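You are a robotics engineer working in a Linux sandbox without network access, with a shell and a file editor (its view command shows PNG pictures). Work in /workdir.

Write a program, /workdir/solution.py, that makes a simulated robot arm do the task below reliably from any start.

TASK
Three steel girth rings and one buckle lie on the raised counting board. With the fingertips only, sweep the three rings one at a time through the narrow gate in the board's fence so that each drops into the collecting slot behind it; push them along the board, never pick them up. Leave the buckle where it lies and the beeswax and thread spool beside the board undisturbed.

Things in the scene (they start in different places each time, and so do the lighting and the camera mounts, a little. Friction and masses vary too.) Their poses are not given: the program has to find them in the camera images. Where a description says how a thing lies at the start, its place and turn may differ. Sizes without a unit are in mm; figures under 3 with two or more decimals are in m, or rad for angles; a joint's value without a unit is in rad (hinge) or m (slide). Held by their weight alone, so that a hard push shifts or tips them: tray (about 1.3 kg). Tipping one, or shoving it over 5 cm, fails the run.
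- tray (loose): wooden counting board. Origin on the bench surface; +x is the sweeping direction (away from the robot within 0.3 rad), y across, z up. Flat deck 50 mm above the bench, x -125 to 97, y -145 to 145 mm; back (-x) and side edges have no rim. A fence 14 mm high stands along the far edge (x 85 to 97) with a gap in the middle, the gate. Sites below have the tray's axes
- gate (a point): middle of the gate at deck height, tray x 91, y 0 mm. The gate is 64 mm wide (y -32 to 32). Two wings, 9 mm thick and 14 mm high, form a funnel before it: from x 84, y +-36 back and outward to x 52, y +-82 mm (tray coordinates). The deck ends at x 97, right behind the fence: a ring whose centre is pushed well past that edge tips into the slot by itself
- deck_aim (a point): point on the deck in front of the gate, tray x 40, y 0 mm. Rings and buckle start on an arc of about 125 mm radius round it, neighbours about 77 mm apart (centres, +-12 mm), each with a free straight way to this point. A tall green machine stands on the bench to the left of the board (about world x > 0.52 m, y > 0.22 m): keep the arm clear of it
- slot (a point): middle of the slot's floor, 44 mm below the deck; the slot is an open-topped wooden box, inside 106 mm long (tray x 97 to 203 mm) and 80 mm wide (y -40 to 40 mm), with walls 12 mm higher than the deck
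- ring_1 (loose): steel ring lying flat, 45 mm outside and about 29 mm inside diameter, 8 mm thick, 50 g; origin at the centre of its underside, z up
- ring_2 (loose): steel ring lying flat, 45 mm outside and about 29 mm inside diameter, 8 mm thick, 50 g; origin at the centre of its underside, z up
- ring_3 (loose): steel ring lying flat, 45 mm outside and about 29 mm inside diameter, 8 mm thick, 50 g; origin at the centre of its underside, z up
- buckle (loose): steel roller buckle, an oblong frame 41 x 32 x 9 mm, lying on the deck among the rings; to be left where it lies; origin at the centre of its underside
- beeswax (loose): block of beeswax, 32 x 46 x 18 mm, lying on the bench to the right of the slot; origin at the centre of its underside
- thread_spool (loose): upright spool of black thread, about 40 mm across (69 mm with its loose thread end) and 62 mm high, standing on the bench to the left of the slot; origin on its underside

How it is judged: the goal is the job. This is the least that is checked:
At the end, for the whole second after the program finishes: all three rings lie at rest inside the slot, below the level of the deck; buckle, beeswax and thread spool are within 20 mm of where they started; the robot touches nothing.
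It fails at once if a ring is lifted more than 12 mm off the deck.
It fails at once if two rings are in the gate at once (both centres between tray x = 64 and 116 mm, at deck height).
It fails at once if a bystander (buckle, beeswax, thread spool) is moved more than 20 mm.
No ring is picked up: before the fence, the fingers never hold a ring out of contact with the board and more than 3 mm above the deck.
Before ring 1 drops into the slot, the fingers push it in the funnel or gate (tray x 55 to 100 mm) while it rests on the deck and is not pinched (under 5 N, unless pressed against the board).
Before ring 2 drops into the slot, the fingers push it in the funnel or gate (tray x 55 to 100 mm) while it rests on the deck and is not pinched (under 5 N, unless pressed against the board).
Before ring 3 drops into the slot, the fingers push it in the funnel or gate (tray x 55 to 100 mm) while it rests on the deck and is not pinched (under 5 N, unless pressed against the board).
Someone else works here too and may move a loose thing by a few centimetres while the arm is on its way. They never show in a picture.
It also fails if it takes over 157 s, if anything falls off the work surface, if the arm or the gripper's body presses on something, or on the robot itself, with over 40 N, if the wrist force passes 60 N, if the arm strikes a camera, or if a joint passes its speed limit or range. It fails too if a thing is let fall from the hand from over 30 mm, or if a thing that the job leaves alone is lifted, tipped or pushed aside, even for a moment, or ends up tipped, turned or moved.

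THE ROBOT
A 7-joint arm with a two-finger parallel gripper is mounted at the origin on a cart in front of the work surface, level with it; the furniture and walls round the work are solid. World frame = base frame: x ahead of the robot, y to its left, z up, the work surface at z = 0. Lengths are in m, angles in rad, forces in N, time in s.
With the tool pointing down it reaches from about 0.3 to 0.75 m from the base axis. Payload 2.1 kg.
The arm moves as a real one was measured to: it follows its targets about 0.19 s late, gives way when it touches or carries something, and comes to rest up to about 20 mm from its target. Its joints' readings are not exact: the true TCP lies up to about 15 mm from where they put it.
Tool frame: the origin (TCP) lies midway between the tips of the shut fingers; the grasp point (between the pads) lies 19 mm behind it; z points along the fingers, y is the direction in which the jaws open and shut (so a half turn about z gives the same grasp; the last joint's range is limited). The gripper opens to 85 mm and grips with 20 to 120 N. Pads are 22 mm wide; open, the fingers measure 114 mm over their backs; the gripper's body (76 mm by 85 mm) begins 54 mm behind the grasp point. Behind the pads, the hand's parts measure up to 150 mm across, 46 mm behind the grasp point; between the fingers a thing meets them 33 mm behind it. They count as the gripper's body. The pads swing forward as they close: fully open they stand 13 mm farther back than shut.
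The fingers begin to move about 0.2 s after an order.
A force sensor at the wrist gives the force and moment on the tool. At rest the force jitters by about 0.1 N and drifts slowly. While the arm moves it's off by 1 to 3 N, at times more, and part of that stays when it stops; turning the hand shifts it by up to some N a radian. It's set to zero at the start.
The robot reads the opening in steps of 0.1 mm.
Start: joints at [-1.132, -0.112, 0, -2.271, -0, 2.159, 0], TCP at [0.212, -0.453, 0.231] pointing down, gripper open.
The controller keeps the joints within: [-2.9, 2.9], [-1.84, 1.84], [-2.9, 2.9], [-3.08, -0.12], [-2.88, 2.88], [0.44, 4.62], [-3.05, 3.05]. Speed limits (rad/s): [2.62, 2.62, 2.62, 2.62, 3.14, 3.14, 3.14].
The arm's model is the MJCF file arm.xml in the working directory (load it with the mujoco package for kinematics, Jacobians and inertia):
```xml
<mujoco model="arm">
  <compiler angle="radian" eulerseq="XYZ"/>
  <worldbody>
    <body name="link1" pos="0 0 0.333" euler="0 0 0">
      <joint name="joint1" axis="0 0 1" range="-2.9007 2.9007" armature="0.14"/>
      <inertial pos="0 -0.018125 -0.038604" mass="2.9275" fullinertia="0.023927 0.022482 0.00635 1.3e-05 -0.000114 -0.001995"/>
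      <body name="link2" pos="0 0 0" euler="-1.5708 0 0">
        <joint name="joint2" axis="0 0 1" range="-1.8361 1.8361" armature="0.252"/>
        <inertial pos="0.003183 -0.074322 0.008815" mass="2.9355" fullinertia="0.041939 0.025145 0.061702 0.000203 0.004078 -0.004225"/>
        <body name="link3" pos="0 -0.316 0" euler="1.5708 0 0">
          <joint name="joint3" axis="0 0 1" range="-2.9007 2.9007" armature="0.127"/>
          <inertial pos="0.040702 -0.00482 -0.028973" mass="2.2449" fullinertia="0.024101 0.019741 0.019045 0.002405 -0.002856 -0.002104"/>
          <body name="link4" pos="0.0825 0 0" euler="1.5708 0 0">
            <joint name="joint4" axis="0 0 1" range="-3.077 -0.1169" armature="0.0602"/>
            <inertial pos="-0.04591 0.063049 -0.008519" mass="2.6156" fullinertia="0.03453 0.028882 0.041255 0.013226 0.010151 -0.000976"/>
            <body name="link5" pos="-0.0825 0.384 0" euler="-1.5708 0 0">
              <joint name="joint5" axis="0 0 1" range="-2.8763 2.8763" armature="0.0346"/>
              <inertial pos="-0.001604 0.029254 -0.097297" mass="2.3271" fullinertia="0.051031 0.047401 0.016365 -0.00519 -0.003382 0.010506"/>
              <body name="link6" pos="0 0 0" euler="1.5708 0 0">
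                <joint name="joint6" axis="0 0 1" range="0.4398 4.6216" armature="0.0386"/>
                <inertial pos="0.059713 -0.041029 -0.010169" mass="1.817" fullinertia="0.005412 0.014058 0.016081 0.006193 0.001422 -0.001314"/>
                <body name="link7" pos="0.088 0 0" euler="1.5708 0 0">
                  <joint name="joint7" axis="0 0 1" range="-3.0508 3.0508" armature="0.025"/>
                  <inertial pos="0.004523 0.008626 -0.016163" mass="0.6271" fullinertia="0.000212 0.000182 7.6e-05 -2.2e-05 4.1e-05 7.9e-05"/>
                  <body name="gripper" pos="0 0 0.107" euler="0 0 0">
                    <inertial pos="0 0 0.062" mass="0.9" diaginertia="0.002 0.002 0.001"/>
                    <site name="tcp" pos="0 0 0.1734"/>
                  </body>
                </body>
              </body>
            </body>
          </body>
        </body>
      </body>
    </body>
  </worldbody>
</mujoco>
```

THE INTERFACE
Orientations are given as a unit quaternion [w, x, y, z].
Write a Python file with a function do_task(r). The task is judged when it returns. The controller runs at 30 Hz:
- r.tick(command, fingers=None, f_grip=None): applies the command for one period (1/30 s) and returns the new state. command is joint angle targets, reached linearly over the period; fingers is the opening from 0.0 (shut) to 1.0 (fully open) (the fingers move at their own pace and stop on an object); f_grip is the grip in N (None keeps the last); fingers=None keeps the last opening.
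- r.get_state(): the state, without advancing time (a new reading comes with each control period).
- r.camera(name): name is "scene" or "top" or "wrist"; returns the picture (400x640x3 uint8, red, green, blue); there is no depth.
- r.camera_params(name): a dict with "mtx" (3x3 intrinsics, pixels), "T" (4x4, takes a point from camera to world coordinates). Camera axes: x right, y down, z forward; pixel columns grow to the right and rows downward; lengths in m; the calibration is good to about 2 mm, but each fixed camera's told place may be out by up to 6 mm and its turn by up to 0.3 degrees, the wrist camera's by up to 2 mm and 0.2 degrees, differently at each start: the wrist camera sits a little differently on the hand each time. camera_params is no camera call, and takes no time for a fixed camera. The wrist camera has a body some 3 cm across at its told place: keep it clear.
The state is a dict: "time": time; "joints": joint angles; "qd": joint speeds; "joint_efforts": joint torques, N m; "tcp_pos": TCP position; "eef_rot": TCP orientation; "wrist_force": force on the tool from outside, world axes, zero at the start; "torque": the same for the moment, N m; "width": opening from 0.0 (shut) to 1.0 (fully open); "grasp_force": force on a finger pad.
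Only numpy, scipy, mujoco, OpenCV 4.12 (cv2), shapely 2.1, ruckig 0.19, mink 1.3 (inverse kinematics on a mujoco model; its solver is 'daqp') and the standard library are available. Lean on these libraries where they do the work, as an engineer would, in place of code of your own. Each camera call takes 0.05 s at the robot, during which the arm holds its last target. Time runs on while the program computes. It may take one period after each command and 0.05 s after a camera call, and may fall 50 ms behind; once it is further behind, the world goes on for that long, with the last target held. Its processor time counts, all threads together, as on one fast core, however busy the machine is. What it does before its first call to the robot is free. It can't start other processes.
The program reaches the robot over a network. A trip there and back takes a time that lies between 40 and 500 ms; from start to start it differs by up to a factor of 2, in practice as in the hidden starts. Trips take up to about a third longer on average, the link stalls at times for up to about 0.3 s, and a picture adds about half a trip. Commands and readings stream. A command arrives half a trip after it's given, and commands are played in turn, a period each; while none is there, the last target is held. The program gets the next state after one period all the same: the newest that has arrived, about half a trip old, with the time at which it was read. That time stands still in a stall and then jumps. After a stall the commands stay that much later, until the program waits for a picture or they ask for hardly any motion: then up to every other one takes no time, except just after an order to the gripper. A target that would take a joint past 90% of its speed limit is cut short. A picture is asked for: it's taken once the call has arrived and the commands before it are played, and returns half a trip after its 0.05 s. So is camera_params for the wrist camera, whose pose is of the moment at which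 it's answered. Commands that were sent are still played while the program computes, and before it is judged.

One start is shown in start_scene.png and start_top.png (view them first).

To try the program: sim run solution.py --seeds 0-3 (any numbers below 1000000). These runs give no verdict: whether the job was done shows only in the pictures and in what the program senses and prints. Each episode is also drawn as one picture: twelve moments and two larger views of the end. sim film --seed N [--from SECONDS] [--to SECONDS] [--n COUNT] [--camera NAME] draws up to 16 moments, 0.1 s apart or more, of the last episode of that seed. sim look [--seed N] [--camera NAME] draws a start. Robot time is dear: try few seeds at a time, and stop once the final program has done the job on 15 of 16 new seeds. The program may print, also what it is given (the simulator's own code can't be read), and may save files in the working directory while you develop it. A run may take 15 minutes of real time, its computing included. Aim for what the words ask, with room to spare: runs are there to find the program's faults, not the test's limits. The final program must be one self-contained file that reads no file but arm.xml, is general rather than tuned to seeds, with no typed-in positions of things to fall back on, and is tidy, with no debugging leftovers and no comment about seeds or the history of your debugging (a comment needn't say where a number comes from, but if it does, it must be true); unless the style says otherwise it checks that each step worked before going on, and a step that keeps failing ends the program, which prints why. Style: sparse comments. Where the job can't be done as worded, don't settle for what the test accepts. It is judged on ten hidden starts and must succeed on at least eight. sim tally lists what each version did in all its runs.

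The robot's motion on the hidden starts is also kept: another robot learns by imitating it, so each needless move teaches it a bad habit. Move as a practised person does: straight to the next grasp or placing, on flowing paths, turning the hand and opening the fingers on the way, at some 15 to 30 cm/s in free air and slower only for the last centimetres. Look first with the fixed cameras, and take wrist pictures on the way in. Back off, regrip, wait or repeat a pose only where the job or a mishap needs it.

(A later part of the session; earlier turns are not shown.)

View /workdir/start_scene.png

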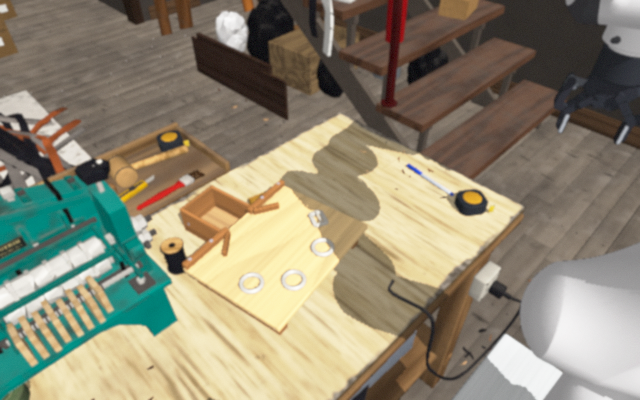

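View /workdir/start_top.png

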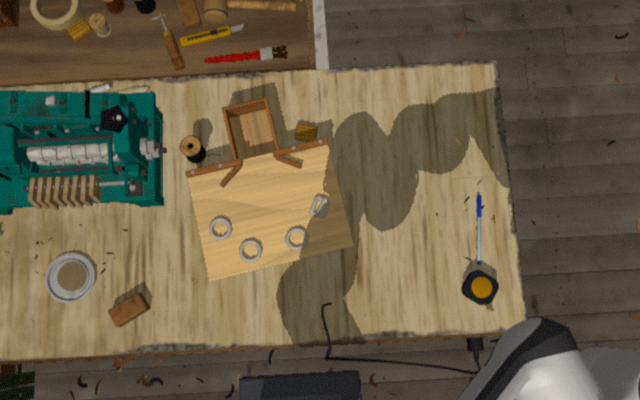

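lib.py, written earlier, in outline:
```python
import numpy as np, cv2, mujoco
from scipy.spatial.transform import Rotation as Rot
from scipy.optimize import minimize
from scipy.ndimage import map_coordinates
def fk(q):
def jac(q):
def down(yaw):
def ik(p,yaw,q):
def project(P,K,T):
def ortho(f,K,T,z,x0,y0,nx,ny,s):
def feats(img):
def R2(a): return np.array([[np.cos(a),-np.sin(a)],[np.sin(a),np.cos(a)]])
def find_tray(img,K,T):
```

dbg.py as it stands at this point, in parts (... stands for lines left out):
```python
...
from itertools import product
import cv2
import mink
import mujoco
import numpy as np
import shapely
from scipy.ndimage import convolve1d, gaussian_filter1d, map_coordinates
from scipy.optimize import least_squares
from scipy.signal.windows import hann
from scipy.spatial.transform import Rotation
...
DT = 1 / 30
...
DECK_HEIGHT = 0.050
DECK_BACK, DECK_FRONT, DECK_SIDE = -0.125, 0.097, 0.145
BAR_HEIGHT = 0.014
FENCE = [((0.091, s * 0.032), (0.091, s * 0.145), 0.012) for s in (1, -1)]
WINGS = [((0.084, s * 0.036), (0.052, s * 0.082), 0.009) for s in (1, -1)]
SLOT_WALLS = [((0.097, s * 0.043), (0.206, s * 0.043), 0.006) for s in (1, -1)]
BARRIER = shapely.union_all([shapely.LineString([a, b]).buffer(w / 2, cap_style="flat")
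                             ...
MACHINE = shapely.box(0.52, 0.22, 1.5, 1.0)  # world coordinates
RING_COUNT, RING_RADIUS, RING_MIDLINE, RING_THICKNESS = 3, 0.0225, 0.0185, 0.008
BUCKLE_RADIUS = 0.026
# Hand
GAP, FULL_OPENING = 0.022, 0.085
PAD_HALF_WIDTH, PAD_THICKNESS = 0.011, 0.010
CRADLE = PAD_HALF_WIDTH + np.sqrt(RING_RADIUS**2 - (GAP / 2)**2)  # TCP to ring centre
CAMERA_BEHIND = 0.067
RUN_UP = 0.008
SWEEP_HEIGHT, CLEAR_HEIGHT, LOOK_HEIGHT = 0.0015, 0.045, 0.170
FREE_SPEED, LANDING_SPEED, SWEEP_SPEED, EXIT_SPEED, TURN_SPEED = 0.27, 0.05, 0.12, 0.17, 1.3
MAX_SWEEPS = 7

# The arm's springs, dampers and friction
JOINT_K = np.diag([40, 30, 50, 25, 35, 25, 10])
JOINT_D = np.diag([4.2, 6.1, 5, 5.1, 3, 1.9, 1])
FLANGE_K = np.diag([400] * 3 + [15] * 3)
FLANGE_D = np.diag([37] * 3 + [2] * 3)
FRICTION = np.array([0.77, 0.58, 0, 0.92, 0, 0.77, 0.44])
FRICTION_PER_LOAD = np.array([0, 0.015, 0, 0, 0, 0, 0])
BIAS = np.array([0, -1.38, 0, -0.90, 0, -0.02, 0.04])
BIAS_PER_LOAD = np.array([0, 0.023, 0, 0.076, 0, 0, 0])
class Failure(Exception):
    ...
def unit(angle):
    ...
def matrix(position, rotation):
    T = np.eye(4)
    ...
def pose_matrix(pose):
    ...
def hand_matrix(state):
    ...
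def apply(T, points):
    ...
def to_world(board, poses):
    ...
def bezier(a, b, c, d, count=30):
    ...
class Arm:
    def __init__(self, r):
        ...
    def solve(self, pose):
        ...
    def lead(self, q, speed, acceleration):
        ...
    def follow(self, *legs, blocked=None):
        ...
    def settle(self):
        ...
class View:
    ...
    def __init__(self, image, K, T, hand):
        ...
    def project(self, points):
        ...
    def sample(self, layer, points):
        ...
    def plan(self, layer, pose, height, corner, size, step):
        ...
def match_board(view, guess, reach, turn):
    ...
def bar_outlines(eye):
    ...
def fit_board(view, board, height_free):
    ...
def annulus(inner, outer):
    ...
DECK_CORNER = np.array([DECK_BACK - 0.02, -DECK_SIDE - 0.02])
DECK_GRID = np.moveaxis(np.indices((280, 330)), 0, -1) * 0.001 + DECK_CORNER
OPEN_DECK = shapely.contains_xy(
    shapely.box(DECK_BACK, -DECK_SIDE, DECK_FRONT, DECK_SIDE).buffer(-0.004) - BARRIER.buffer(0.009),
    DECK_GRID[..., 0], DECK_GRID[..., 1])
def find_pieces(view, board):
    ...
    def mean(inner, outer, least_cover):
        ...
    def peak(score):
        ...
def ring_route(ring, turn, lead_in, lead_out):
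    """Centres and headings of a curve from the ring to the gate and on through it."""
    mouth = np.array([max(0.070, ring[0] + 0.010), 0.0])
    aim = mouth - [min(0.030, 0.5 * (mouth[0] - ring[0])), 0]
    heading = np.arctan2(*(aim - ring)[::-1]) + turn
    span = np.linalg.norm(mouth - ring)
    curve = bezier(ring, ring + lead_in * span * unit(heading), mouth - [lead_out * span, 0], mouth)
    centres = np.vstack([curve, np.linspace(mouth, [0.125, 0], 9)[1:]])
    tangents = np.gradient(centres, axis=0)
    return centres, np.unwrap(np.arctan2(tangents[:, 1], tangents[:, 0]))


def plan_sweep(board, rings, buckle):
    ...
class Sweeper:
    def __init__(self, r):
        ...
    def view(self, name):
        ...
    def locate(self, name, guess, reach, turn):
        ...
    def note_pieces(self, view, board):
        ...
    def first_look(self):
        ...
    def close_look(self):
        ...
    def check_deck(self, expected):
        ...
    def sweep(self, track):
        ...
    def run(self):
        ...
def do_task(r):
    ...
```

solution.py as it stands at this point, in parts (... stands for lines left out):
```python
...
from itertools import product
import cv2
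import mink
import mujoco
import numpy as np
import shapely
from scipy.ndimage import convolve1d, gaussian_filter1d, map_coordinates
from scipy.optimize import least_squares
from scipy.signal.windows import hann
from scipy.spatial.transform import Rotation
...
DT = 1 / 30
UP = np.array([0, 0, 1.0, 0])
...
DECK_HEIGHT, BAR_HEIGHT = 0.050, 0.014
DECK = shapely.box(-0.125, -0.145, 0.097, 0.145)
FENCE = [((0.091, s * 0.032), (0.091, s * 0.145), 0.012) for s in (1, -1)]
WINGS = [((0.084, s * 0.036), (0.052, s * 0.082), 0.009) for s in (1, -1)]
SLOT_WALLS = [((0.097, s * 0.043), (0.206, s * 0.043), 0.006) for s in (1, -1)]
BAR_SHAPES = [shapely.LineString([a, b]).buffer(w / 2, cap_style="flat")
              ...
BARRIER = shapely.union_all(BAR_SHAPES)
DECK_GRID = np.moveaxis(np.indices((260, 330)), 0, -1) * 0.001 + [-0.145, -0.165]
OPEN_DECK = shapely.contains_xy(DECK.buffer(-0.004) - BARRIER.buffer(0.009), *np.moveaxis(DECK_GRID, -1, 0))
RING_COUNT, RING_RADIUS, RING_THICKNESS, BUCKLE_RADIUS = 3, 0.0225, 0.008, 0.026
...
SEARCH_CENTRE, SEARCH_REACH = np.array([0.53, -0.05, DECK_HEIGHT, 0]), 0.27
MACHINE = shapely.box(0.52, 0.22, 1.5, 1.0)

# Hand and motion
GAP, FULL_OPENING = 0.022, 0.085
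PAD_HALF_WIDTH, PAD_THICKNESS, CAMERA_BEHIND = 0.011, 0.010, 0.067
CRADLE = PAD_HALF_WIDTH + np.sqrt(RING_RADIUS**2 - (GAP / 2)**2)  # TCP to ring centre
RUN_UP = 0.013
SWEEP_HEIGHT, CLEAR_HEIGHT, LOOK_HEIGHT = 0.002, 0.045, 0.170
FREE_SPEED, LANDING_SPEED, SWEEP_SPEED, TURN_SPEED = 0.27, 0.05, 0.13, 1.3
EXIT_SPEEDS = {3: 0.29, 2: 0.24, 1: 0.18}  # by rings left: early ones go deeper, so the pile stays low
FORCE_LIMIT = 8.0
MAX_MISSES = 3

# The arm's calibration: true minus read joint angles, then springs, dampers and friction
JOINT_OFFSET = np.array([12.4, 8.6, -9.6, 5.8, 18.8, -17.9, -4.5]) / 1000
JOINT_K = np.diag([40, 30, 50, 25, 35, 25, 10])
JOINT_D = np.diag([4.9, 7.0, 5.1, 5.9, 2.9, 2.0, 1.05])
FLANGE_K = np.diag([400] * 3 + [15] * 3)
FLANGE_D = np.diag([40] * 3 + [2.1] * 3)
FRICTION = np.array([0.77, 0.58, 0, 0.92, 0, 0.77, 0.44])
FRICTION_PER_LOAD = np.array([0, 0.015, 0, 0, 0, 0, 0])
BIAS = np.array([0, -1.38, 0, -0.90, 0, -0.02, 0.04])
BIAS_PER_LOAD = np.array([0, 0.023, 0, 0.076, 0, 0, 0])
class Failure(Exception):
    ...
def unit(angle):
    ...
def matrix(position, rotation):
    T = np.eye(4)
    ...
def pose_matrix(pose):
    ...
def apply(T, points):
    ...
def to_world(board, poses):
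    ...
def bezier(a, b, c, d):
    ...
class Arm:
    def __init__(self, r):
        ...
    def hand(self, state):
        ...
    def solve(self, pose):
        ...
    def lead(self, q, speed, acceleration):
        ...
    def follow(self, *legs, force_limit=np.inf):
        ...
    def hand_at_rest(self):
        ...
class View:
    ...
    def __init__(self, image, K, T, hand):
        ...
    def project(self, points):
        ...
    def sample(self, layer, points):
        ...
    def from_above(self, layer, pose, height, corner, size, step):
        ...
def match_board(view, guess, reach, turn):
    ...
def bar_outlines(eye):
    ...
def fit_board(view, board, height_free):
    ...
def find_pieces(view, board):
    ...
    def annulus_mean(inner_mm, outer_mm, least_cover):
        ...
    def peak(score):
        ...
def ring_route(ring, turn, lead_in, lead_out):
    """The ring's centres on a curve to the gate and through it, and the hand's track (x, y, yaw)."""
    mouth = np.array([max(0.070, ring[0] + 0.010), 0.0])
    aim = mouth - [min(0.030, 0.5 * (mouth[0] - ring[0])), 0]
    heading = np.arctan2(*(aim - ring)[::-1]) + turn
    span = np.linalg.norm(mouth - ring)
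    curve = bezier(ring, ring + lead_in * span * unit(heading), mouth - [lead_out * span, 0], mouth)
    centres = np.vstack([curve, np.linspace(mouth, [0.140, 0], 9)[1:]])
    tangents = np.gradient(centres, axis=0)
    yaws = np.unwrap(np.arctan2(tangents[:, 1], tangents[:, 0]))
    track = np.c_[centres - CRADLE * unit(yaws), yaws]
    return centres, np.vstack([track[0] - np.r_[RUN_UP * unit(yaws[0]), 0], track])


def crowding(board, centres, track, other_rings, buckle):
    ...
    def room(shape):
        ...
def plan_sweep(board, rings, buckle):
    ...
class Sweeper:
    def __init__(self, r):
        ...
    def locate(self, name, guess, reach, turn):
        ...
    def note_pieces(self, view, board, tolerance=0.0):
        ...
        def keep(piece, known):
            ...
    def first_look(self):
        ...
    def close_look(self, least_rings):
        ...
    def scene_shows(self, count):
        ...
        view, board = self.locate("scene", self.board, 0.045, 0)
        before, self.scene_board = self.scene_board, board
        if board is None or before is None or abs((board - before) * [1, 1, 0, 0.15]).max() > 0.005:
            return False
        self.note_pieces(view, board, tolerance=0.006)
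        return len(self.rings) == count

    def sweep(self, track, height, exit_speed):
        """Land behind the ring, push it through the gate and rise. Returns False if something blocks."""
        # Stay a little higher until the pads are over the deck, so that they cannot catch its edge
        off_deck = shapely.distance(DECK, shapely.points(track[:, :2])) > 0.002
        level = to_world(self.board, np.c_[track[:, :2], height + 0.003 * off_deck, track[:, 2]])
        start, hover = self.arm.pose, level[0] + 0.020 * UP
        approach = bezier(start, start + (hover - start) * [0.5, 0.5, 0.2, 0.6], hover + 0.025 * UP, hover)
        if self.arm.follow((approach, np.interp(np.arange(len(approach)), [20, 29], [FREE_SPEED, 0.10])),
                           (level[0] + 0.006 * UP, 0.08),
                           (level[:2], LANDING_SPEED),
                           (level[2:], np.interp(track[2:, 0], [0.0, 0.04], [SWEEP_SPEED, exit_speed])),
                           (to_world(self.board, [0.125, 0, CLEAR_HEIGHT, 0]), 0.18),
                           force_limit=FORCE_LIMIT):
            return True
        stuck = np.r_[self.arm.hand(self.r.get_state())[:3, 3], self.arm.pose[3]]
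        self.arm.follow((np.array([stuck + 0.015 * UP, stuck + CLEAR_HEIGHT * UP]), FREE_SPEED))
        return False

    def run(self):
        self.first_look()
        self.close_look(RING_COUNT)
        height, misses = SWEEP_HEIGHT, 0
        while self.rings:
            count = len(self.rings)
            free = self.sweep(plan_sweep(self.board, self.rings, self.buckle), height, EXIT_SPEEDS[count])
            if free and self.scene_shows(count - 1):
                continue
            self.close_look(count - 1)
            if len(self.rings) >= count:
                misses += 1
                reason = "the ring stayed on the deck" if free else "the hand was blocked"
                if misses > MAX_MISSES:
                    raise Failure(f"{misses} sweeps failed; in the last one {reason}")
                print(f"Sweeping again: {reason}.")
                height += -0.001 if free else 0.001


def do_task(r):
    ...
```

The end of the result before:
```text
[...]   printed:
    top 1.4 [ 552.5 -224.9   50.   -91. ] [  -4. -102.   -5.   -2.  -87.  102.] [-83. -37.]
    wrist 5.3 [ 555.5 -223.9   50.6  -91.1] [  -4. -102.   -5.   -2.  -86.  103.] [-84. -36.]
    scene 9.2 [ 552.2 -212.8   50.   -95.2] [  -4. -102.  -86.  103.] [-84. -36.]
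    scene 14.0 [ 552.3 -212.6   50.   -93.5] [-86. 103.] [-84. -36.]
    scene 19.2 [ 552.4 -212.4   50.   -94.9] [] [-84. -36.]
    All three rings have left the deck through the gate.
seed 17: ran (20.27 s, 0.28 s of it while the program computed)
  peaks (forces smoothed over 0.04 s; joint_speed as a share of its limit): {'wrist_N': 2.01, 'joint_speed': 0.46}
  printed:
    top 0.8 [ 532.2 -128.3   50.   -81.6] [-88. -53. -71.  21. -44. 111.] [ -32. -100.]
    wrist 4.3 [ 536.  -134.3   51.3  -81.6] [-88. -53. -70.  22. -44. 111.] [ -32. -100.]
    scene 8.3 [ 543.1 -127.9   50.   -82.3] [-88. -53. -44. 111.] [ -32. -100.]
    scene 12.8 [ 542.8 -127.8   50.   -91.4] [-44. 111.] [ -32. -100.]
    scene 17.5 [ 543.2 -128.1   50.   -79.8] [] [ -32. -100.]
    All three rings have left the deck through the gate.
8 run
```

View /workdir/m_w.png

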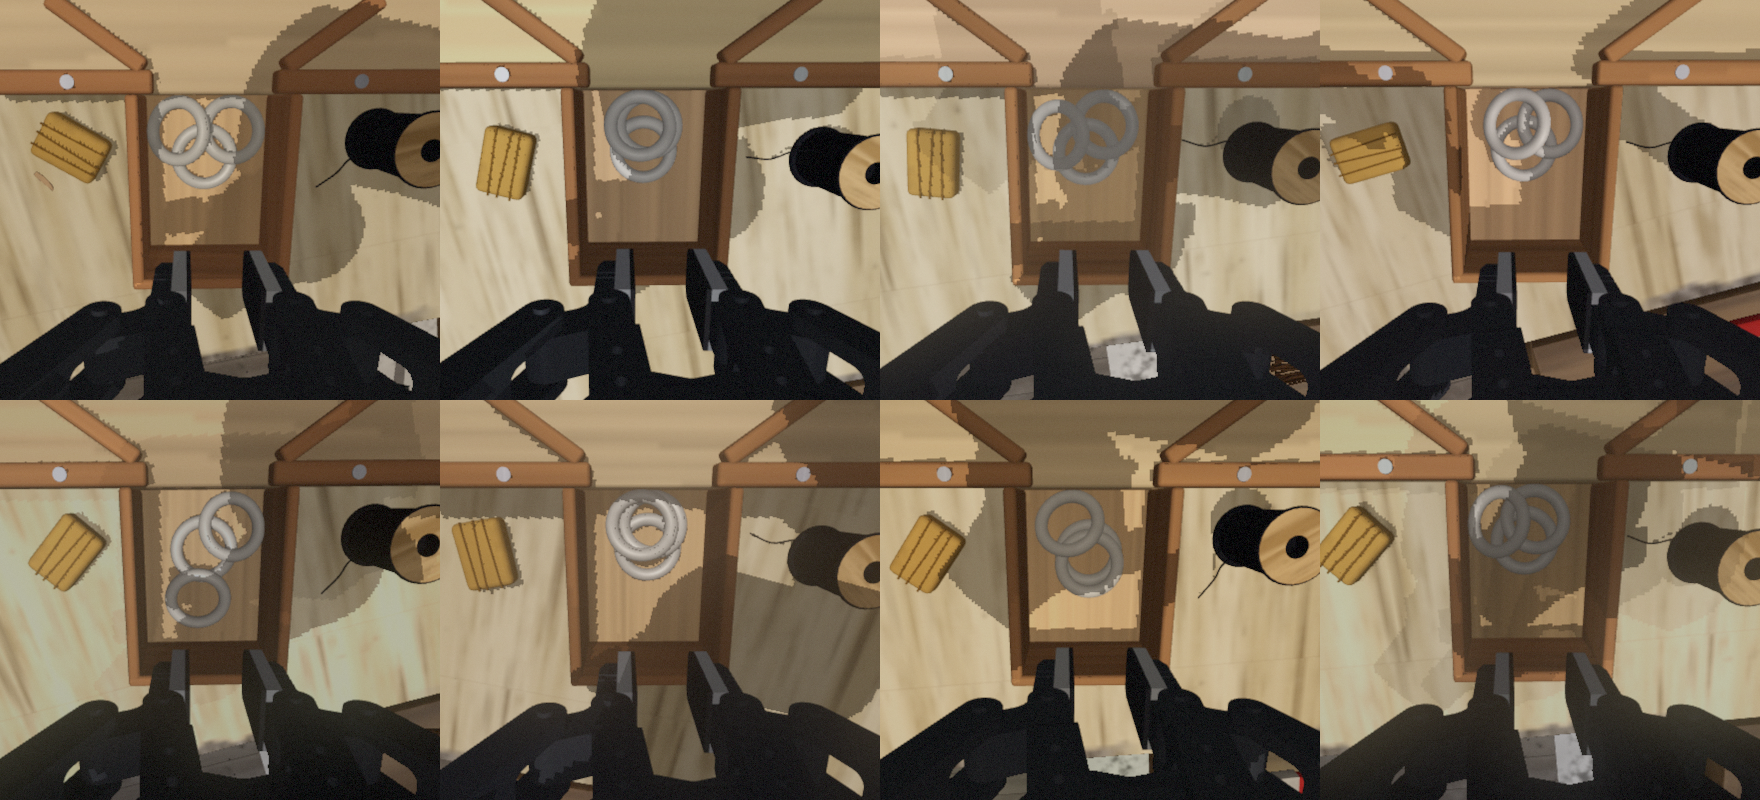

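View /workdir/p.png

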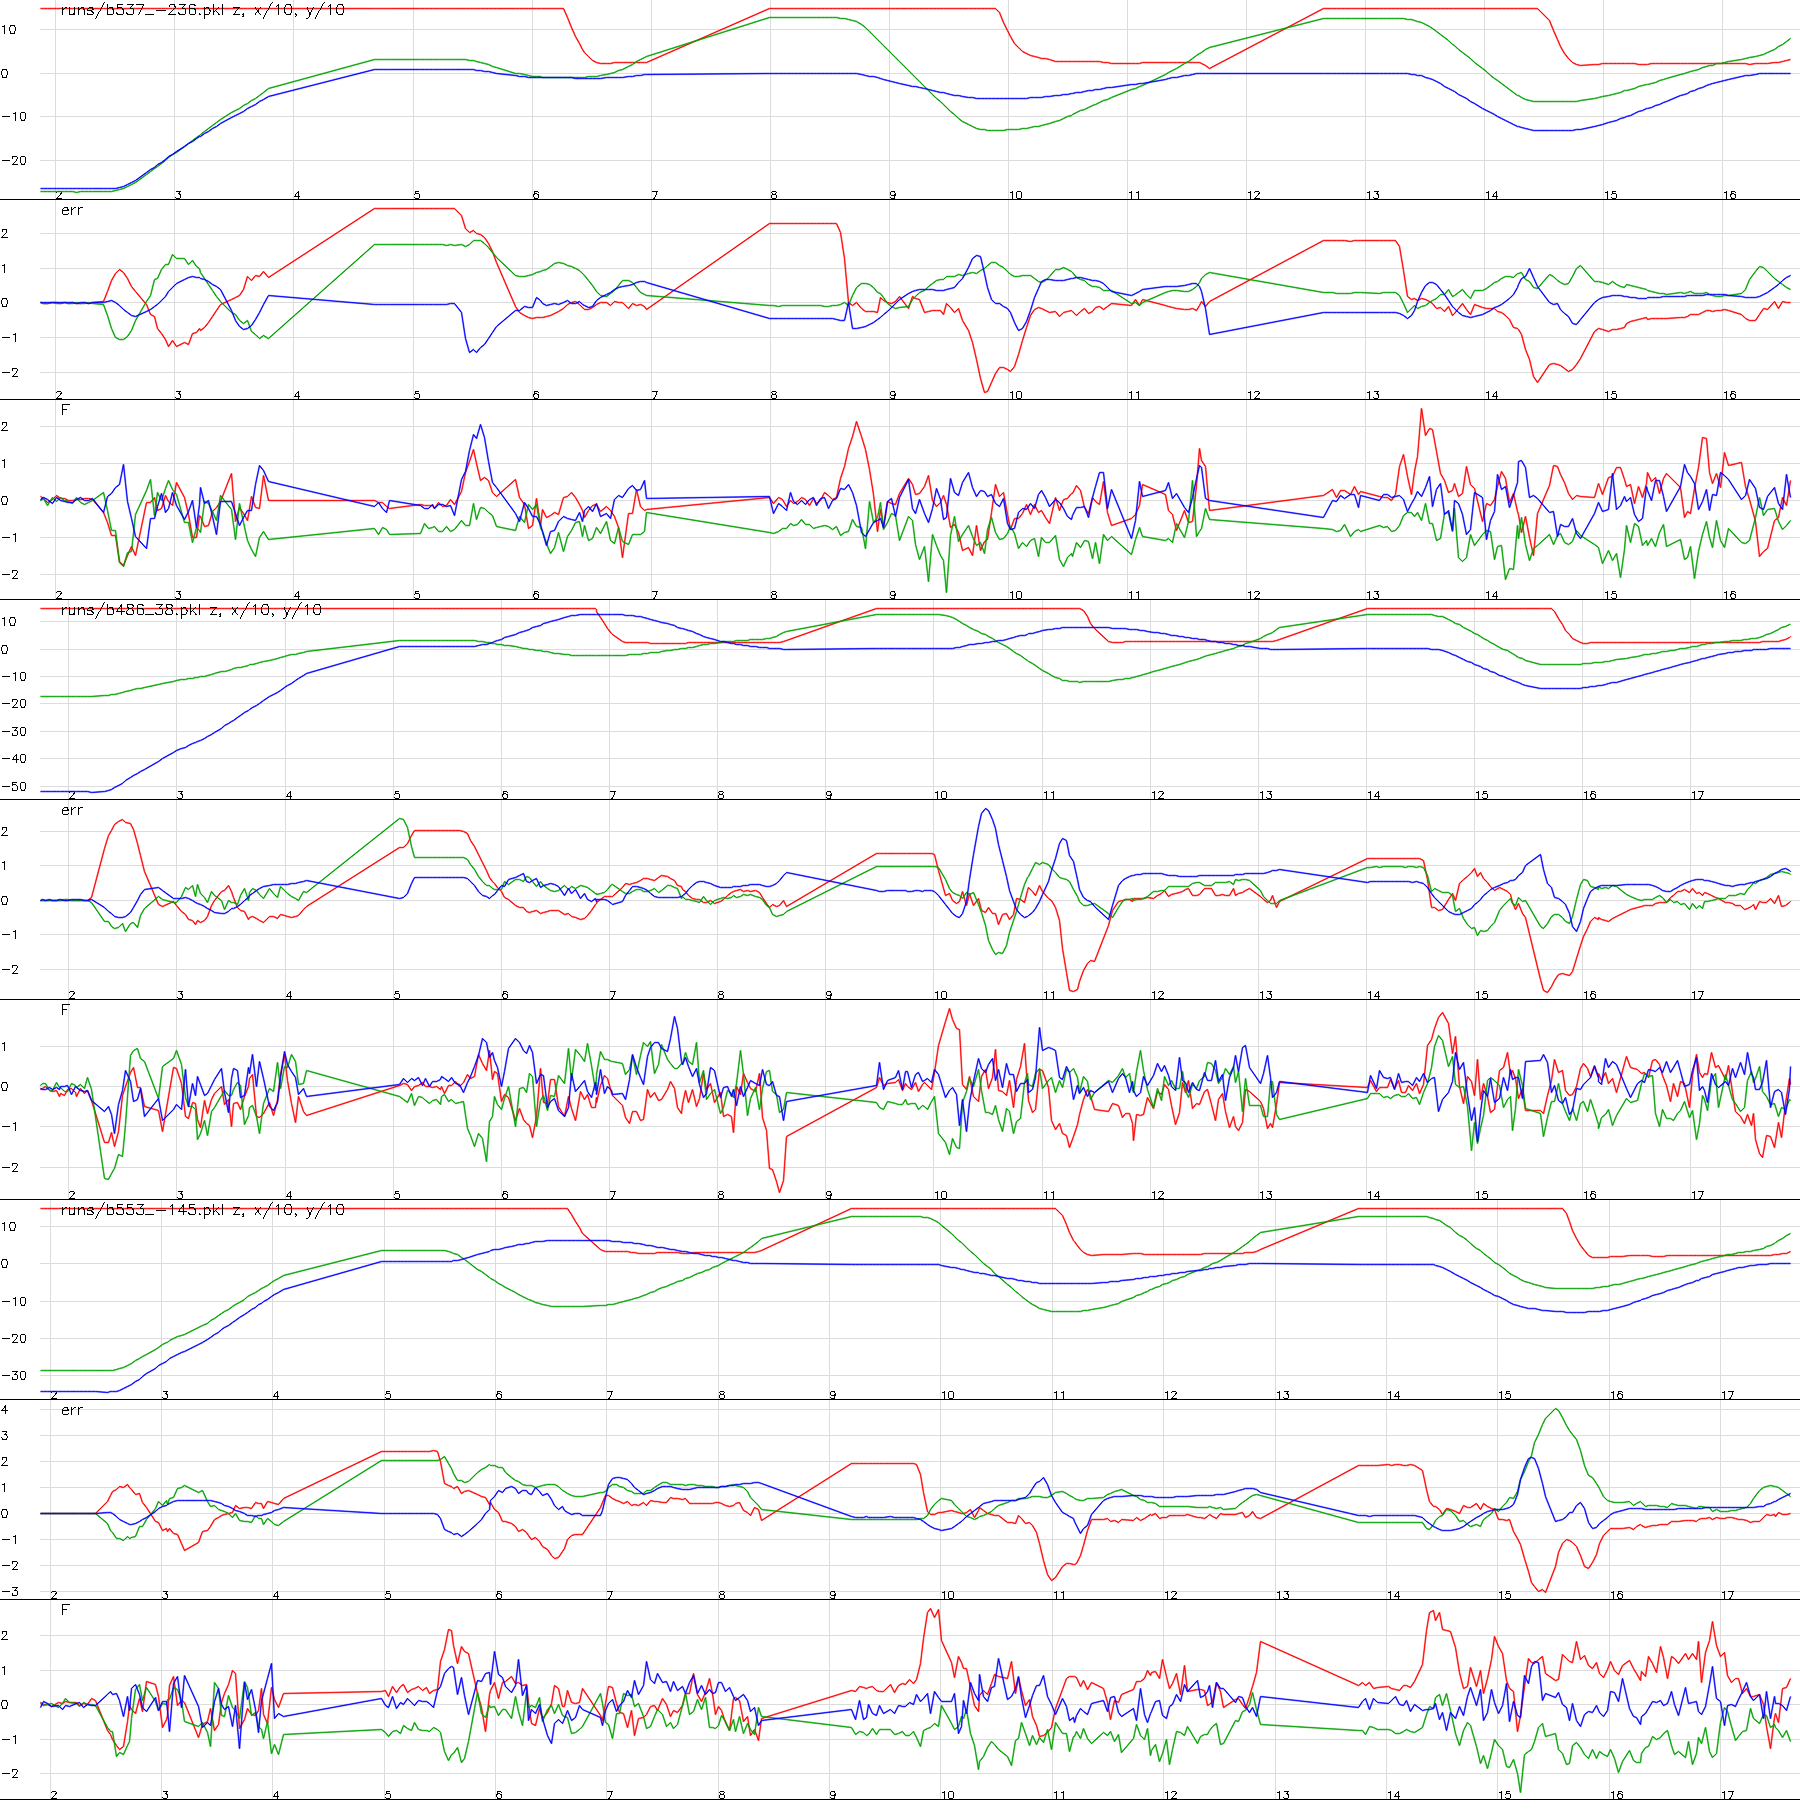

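```bash
cd /workdir; cat > stall.py <<'E'
from solution import *
import lib
class R:
    def __init__(s,q): s.q=q;s.c=[]
    def get_state(s): return dict(joints=s.q,wrist_force=np.zeros(3),time=0)
    def tick(s,q,**k): s.c.append(q); return s.get_state()
m=mujoco.MjModel.from_xml_path('arm.xml');m.opt.timestep=1/600;m.dof_frictionloss[:]=[.77,1.08,1.3,.92,.8,.77,.44];m.opt.noslip_iterations=3;m.opt.integrator=0
def sim(C,q0):
    d=mujoco.MjData(m);d.qpos[:]=q0;Z=[];J=np.zeros((6,7));prev=C[0]
    for c in C:
        for k in range(20):
            mujoco.mj_step1(m,d);mujoco.mj_jacBody(m,d,J[:3],J[3:],8);qc=prev+(c-prev)*(k+1)/20;g=d.qfrc_bias
            d.qfrc_applied[:]=(JOINT_K+J.T@FLANGE_K@J)@(qc-d.qpos)-(JOINT_D+J.T@FLANGE_D@J)@d.qvel+g-BIAS-BIAS_PER_LOAD*g;mujoco.mj_step2(m,d)
        prev=c;Z.append(lib.fk(d.qpos+JOINT_OFFSET)[:3,3])
    return np.array(Z)
for x0 in (.38,.48):
 for v in (.1,.13,.16,.2,.24,.29):
    q=np.array([0,.2,0,-2.4,0,2.6,0.])
    for _ in range(3):q=lib.ik(np.array([x0,-.1,.05]),-.1,q)
    r=R(q-JOINT_OFFSET);a=Arm(r);a.follow((a.pose+[.25,-.025,0,0],v));C=r.c;i=int(.16/v*30)+5;o=[]
    for n in (0,2,4,9):
        Z=sim(C[:i]+[C[i-1]]*n+C[i:],r.q)[i-3:i+n+8,2]*1000-50;o+=[f"{Z.min():.1f}..{Z.max():.1f}"]
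    print(x0,v,o)
E
python stall.py
python - <<'E'
from solution import *
import pickle,lib
np.set_printoptions(precision=1,suppress=True,linewidth=200)
for f,t0 in (('runs/b537_-236.pkl',(11.3,)),('runs/b552_-127.pkl',(7.2,11.6,16.2))):
  d=pickle.load(open(f,'rb'));Ti=np.linalg.inv(pose_matrix(d['board']))
  for t in t0:
    print(f,t)
    for l in d['log'][:d['n']]:
        s=l[2]
        if t<s['time']<t+.8: print(round(s['time'],2),apply(Ti,lib.fk(s['joints']+JOINT_OFFSET)[:3,3])*1000,s['wrist_force'])
E
```

```text
0.38 0.1 ['-0.2..-0.1', '-1.1..-0.1', '-2.0..-0.1', '-3.4..-0.1']
0.38 0.13 ['-0.2..-0.0', '-1.4..-0.0', '-2.6..-0.0', '-4.4..-0.0']
0.38 0.16 ['-0.2..-0.0', '-1.8..-0.0', '-3.2..-0.0', '-5.5..-0.0']
0.38 0.2 ['-0.2..0.1', '-2.2..0.1', '-4.0..0.1', '-6.9..0.1']
0.38 0.24 ['-0.3..0.1', '-2.8..0.1', '-5.0..0.1', '-8.5..0.1']
0.38 0.29 ['-0.3..0.3', '-3.4..0.3', '-6.1..0.3', '-10.4..0.3']
0.48 0.1 ['-0.6..-0.5', '-1.6..-0.5', '-2.5..-0.5', '-3.9..-0.5']
0.48 0.13 ['-0.6..-0.4', '-1.9..-0.4', '-3.1..-0.4', '-5.1..-0.4']
0.48 0.16 ['-0.6..-0.4', '-2.3..-0.4', '-3.8..-0.4', '-6.3..-0.4']
0.48 0.2 ['-0.6..-0.4', '-2.8..-0.4', '-4.7..-0.4', '-7.8..-0.4']
0.48 0.24 ['-0.6..-0.4', '-3.4..-0.4', '-5.8..-0.4', '-9.6..-0.4']
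0.48 0.29 ['-0.7..-0.2', '-4.1..-0.2', '-7.1..-0.2', '-11.7..-0.2']
runs/b537_-236.pkl 11.3
11.32 [ -3.  -13.6   2.5] [ 0.2 -1.1  0.3]
11.35 [  1.5 -12.    2.5] [-0.3 -1.   0.5]
11.38 [  6.3 -10.4   2.5] [-0.4 -1.1  0.1]
11.42 [11.3 -8.8  2.5] [-0.8 -0.6  0.2]
11.48 [22.2 -5.4  2.5] [-0.3 -1.  -0.2]
11.52 [28.  -3.9  2.5] [-0.6 -0.6 -0.3]
11.55 [34.2 -2.4  2.6] [-0.6  0.5  0.1]
11.58 [40.7 -1.3  2.6] [ 0.4 -1.   0.6]
11.61 [45.6 -0.6  2.5] [ 1.4 -0.8  1. ]
11.62 [48.7 -0.2  2.3] [ 1.1 -0.8  0.9]
11.66 [54.2  0.3  1.8] [ 0.9 -0.2  0.1]
11.69 [59.1  0.6  1.1] [-0.3 -0.5  0. ]
runs/b552_-127.pkl 7.2
7.22 [-10.9 -18.3   2.1] [-1.5 -0.4  0.3]
7.26 [ -8.1 -17.4   2.5] [-1.8 -0.5  0. ]
7.32 [ -2.  -15.3   3.1] [-2.3 -0.7  0.4]
7.35 [  2.2 -13.8   3.3] [-1.4 -0.1  0.2]
7.38 [  6.9 -12.    3.5] [-1.6 -0.6  0.4]
7.43 [14.9 -9.1  3.7] [-1.1  0.2  0.3]
7.47 [20.7 -7.1  3.8] [-1.2  0.5  0.7]
7.5 [26.8 -5.1  3.8] [-1.5  0.6  0.2]
7.53 [33.3 -3.2  3.7] [-1.7  0.9  1.2]
7.57 [40.2 -1.7  3.7] [-2.3  0.1  0.8]
7.6 [47.8 -0.5  3.6] [-1.7  0.6  0.9]
7.63 [56.   0.4  3.7] [-1.9  0.1  0.4]
7.66 [62.5  0.8  3.8] [-2.3  0.7  0.4]
runs/b552_-127.pkl 11.6
11.62 [34.7  7.5  2.3] [-0.6  0.1  0.3]
11.65 [35.8  5.9  2.3] [-1.7  0.4  0.5]
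11.68 [37.3  4.5  2.3] [-1.6 -0.3  0.7]
11.68 [37.3  4.5  2.3] [-1.6 -0.3  0.7]
11.69 [37.7  4.2  2.3] [-1.5 -0.   0.6]
11.72 [39.9  2.9  2.3] [-2.4 -0.4  0.5]
11.76 [43.1  1.9  2.4] [-2.3 -0.   1. ]
11.79 [47.4  1.1  2.4] [-1.8 -0.3  0.1]
11.88 [63.3  0.1  2.7] [-1.6 -0.2 -0.1]
11.91 [71.1  0.1  3. ] [-2.3 -0.3  0.1]
runs/b552_-127.pkl 16.2
16.23 [41.5 -1.4  2.3] [-2.   0.7 -0. ]
16.24 [43.1 -1.   2.3] [-1.7  1.1 -0.1]
16.27 [46.9 -0.2  2.4] [-1.9  1.  -0.2]
16.31 [51.6  0.3  2.4] [-1.8  1.3 -0.3]
16.34 [56.9  0.6  2.5] [-1.4  1.3 -0.3]
16.38 [62.8  0.7  2.6] [-1.   0.3 -0.1]
16.41 [68.9  0.8  2.7] [-0.9  0.6 -0.1]
16.44 [75.2  1.   2.9] [-0.4  0.1 -0.2]
16.48 [81.5  1.2  3.2] [ 0.   0.2 -0. ]
16.49 [84.7  1.3  3.5] [-0.7  0.4  0. ]
16.52 [90.8  1.5  4.1] [-0.9  0.3 -0.5]
16.56 [96.6  1.6  5.1] [-0.3  0.3 -0.7]
```

```bash
cd /workdir; cat > st2.py <<'E'
exec(open('stall.py').read().split('for x0 in')[0])
np.set_printoptions(precision=3,suppress=True)
for x0 in (.4,.5,.6,.68):
    q=np.array([0,.2,0,-2.4,0,2.6,0.])
    for _ in range(3):q=lib.ik(np.array([x0,0,.05]),0,q)
    Jt=lib.jac(q);J=Jt.copy();J[:3]+=np.cross(J[3:].T,[0,0,.1734]).T
    L=Jt@np.linalg.solve(JOINT_K+J.T@FLANGE_K@J,JOINT_D+J.T@FLANGE_D@J)@np.linalg.pinv(Jt)
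    print(x0,'z lead per vx,vz,wy',L[2,[0,2,4]],'x',L[0,[0,2,4]],'pitch',L[4,[0,2,4]],'rad/m',-L[2,0]/L[2,4])
E
python st2.py
```

```text
0.4 z lead per vx,vz,wy [-0.028  0.143 -0.006] x [ 0.151 -0.01   0.012] pitch [ 0.043 -0.083  0.108] rad/m -4.442377224351488
0.5 z lead per vx,vz,wy [-0.026  0.132 -0.007] x [ 0.16  -0.011  0.014] pitch [ 0.016 -0.046  0.103] rad/m -3.9169566482774654
0.6 z lead per vx,vz,wy [-0.025  0.123 -0.007] x [ 0.173 -0.011  0.018] pitch [-0.007 -0.027  0.098] rad/m -3.612300358045382
0.68 z lead per vx,vz,wy [-0.026  0.118 -0.008] x [ 0.191 -0.01   0.023] pitch [-0.036 -0.017  0.091] rad/m -3.461582922423238
```

```bash
cd /workdir; python - <<'E'
s=open('solution.py').read()
s=s.replace("""FREE_SPEED, LANDING_SPEED, SWEEP_SPEED, TURN_SPEED = 0.27, 0.05, 0.13, 1.3
EXIT_SPEEDS = {3: 0.29, 2: 0.24, 1: 0.18}  # by rings left: early ones go deeper, so the pile stays low
""","""FREE_SPEED, LANDING_SPEED, SWEEP_SPEED, EXIT_SPEED, TURN_SPEED = 0.27, 0.05, 0.12, 0.17, 1.3
""")
s=s.replace("SWEEP_HEIGHT, CLEAR_HEIGHT, LOOK_HEIGHT = 0.002,","SWEEP_HEIGHT, CLEAR_HEIGHT, LOOK_HEIGHT = 0.004,")
s=s.replace("np.linspace(mouth, [0.140, 0], 9)","np.linspace(mouth, [0.125, 0], 9)")
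s=s.replace("def sweep(self, track, height, exit_speed):","def sweep(self, track, height):").replace(", height, EXIT_SPEEDS[count])",", height)")
a=s.index("        # Stay a little higher");b=s.index("        start, hover")
s=s[:a]+"""        # The tips sag with speed when the link stalls, so they ride higher for the brisk exit
        brisk = np.interp(track[:, 0], [0.020, 0.045], [0, 1])
        level = to_world(self.board, np.c_[track[:, :2], height + 0.001 * brisk, track[:, 2]])
"""+s[b:]
s=s.replace("np.interp(track[2:, 0], [0.0, 0.04], [SWEEP_SPEED, exit_speed])","SWEEP_SPEED + (EXIT_SPEED - SWEEP_SPEED) * brisk[2:]").replace("[0.125, 0, CLEAR_HEIGHT, 0]), 0.18)","[0.120, 0, CLEAR_HEIGHT, 0]), EXIT_SPEED)")
s=s.replace("(level[0] + 0.006 * UP, 0.08)","(level[0] + 0.008 * UP, 0.08)")
s=s.replace("height += -0.001 if free else 0.001","height = max(height - 0.001, 0.002) if free else height + 0.001")
open('solution.py','w').write(s)
E
cat > st3.py <<'E'
exec(open('stall.py').read().split('for x0 in')[0])
for ring in ((-.085,.04),(-.02,-.1)):
    q=np.array([0,.2,0,-2.4,0,2.6,0.])
    for _ in range(3):q=lib.ik(np.array([.65,-.1,.095]),0,q)
    r=R(q-JOINT_OFFSET);S=Sweeper.__new__(Sweeper);S.r=r;S.arm=Arm(r);S.board=np.array([.53,-.1,.05,0])
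    S.sweep(plan_sweep(S.board,[np.array(ring)],np.array([-.03,.11])),SWEEP_HEIGHT);C=r.c;Z=(sim(C,r.q)-S.board[:3])*1000
    I=range(30,len(C)-3,4);print('x ',[round(Z[i,0]) for i in I]);print('z ',[round(float(Z[i,2]),1) for i in I])
    for n in (3,9): print(n,[round(float(sim(C[:i]+[C[i-1]]*n+C[i:i+8],r.q)[i:,2].min()*1000-50),1) for i in I])
E
python st3.py
```

```text
x  [-98, -120, -126, -126, -125, -119, -109, -95, -80, -65, -49, -34, -19, -4, 12, 29, 49, 71, 92, 106, 116, 120]
z  [37.3, 28.9, 18.5, 10.2, 5.5, 4.6, 4.5, 4.5, 4.4, 4.3, 4.2, 4.1, 4.1, 4.0, 3.9, 4.2, 4.6, 4.8, 8.7, 23.2, 39.1, 44.9]
3 [22.5, 11.8, 5.4, 4.5, 4.3, 3.8, 2.5, 2.5, 2.6, 2.5, 2.4, 2.4, 2.3, 2.2, 2.4, 2.4, 2.0, 3.4, 8.6, 23.1, 39.1, 44.9]
9 [24.2, 12.5, 6.3, 4.3, 4.1, 2.9, -0.2, 0.1, 0.4, 0.3, 0.3, 0.2, 0.1, 0.0, 0.0, -0.5, -1.6, -0.2, 8.6, 23.1, 39.1, 44.1]
x  [-35, -42, -42, -42, -39, -34, -27, -19, -11, -3, 5, 14, 21, 27, 32, 37, 50, 71, 91, 106, 116, 120]
z  [31.5, 20.4, 10.9, 5.2, 3.7, 4.2, 4.3, 4.0, 3.8, 3.7, 3.8, 3.8, 3.9, 4.1, 4.2, 4.4, 4.6, 4.7, 8.6, 22.9, 38.9, 44.9]
3 [13.3, 6.1, 4.4, 3.8, 3.7, 3.9, 3.6, 3.5, 3.4, 3.4, 3.4, 3.4, 3.7, 4.0, 4.1, 3.6, 1.5, 3.2, 8.5, 22.8, 38.9, 44.9]
9 [14.2, 8.0, 4.8, 3.9, 3.7, 3.7, 3.2, 3.2, 3.0, 2.9, 2.8, 2.7, 3.3, 3.7, 3.7, 2.1, -2.7, -0.8, 8.5, 22.8, 38.9, 44.0]
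```

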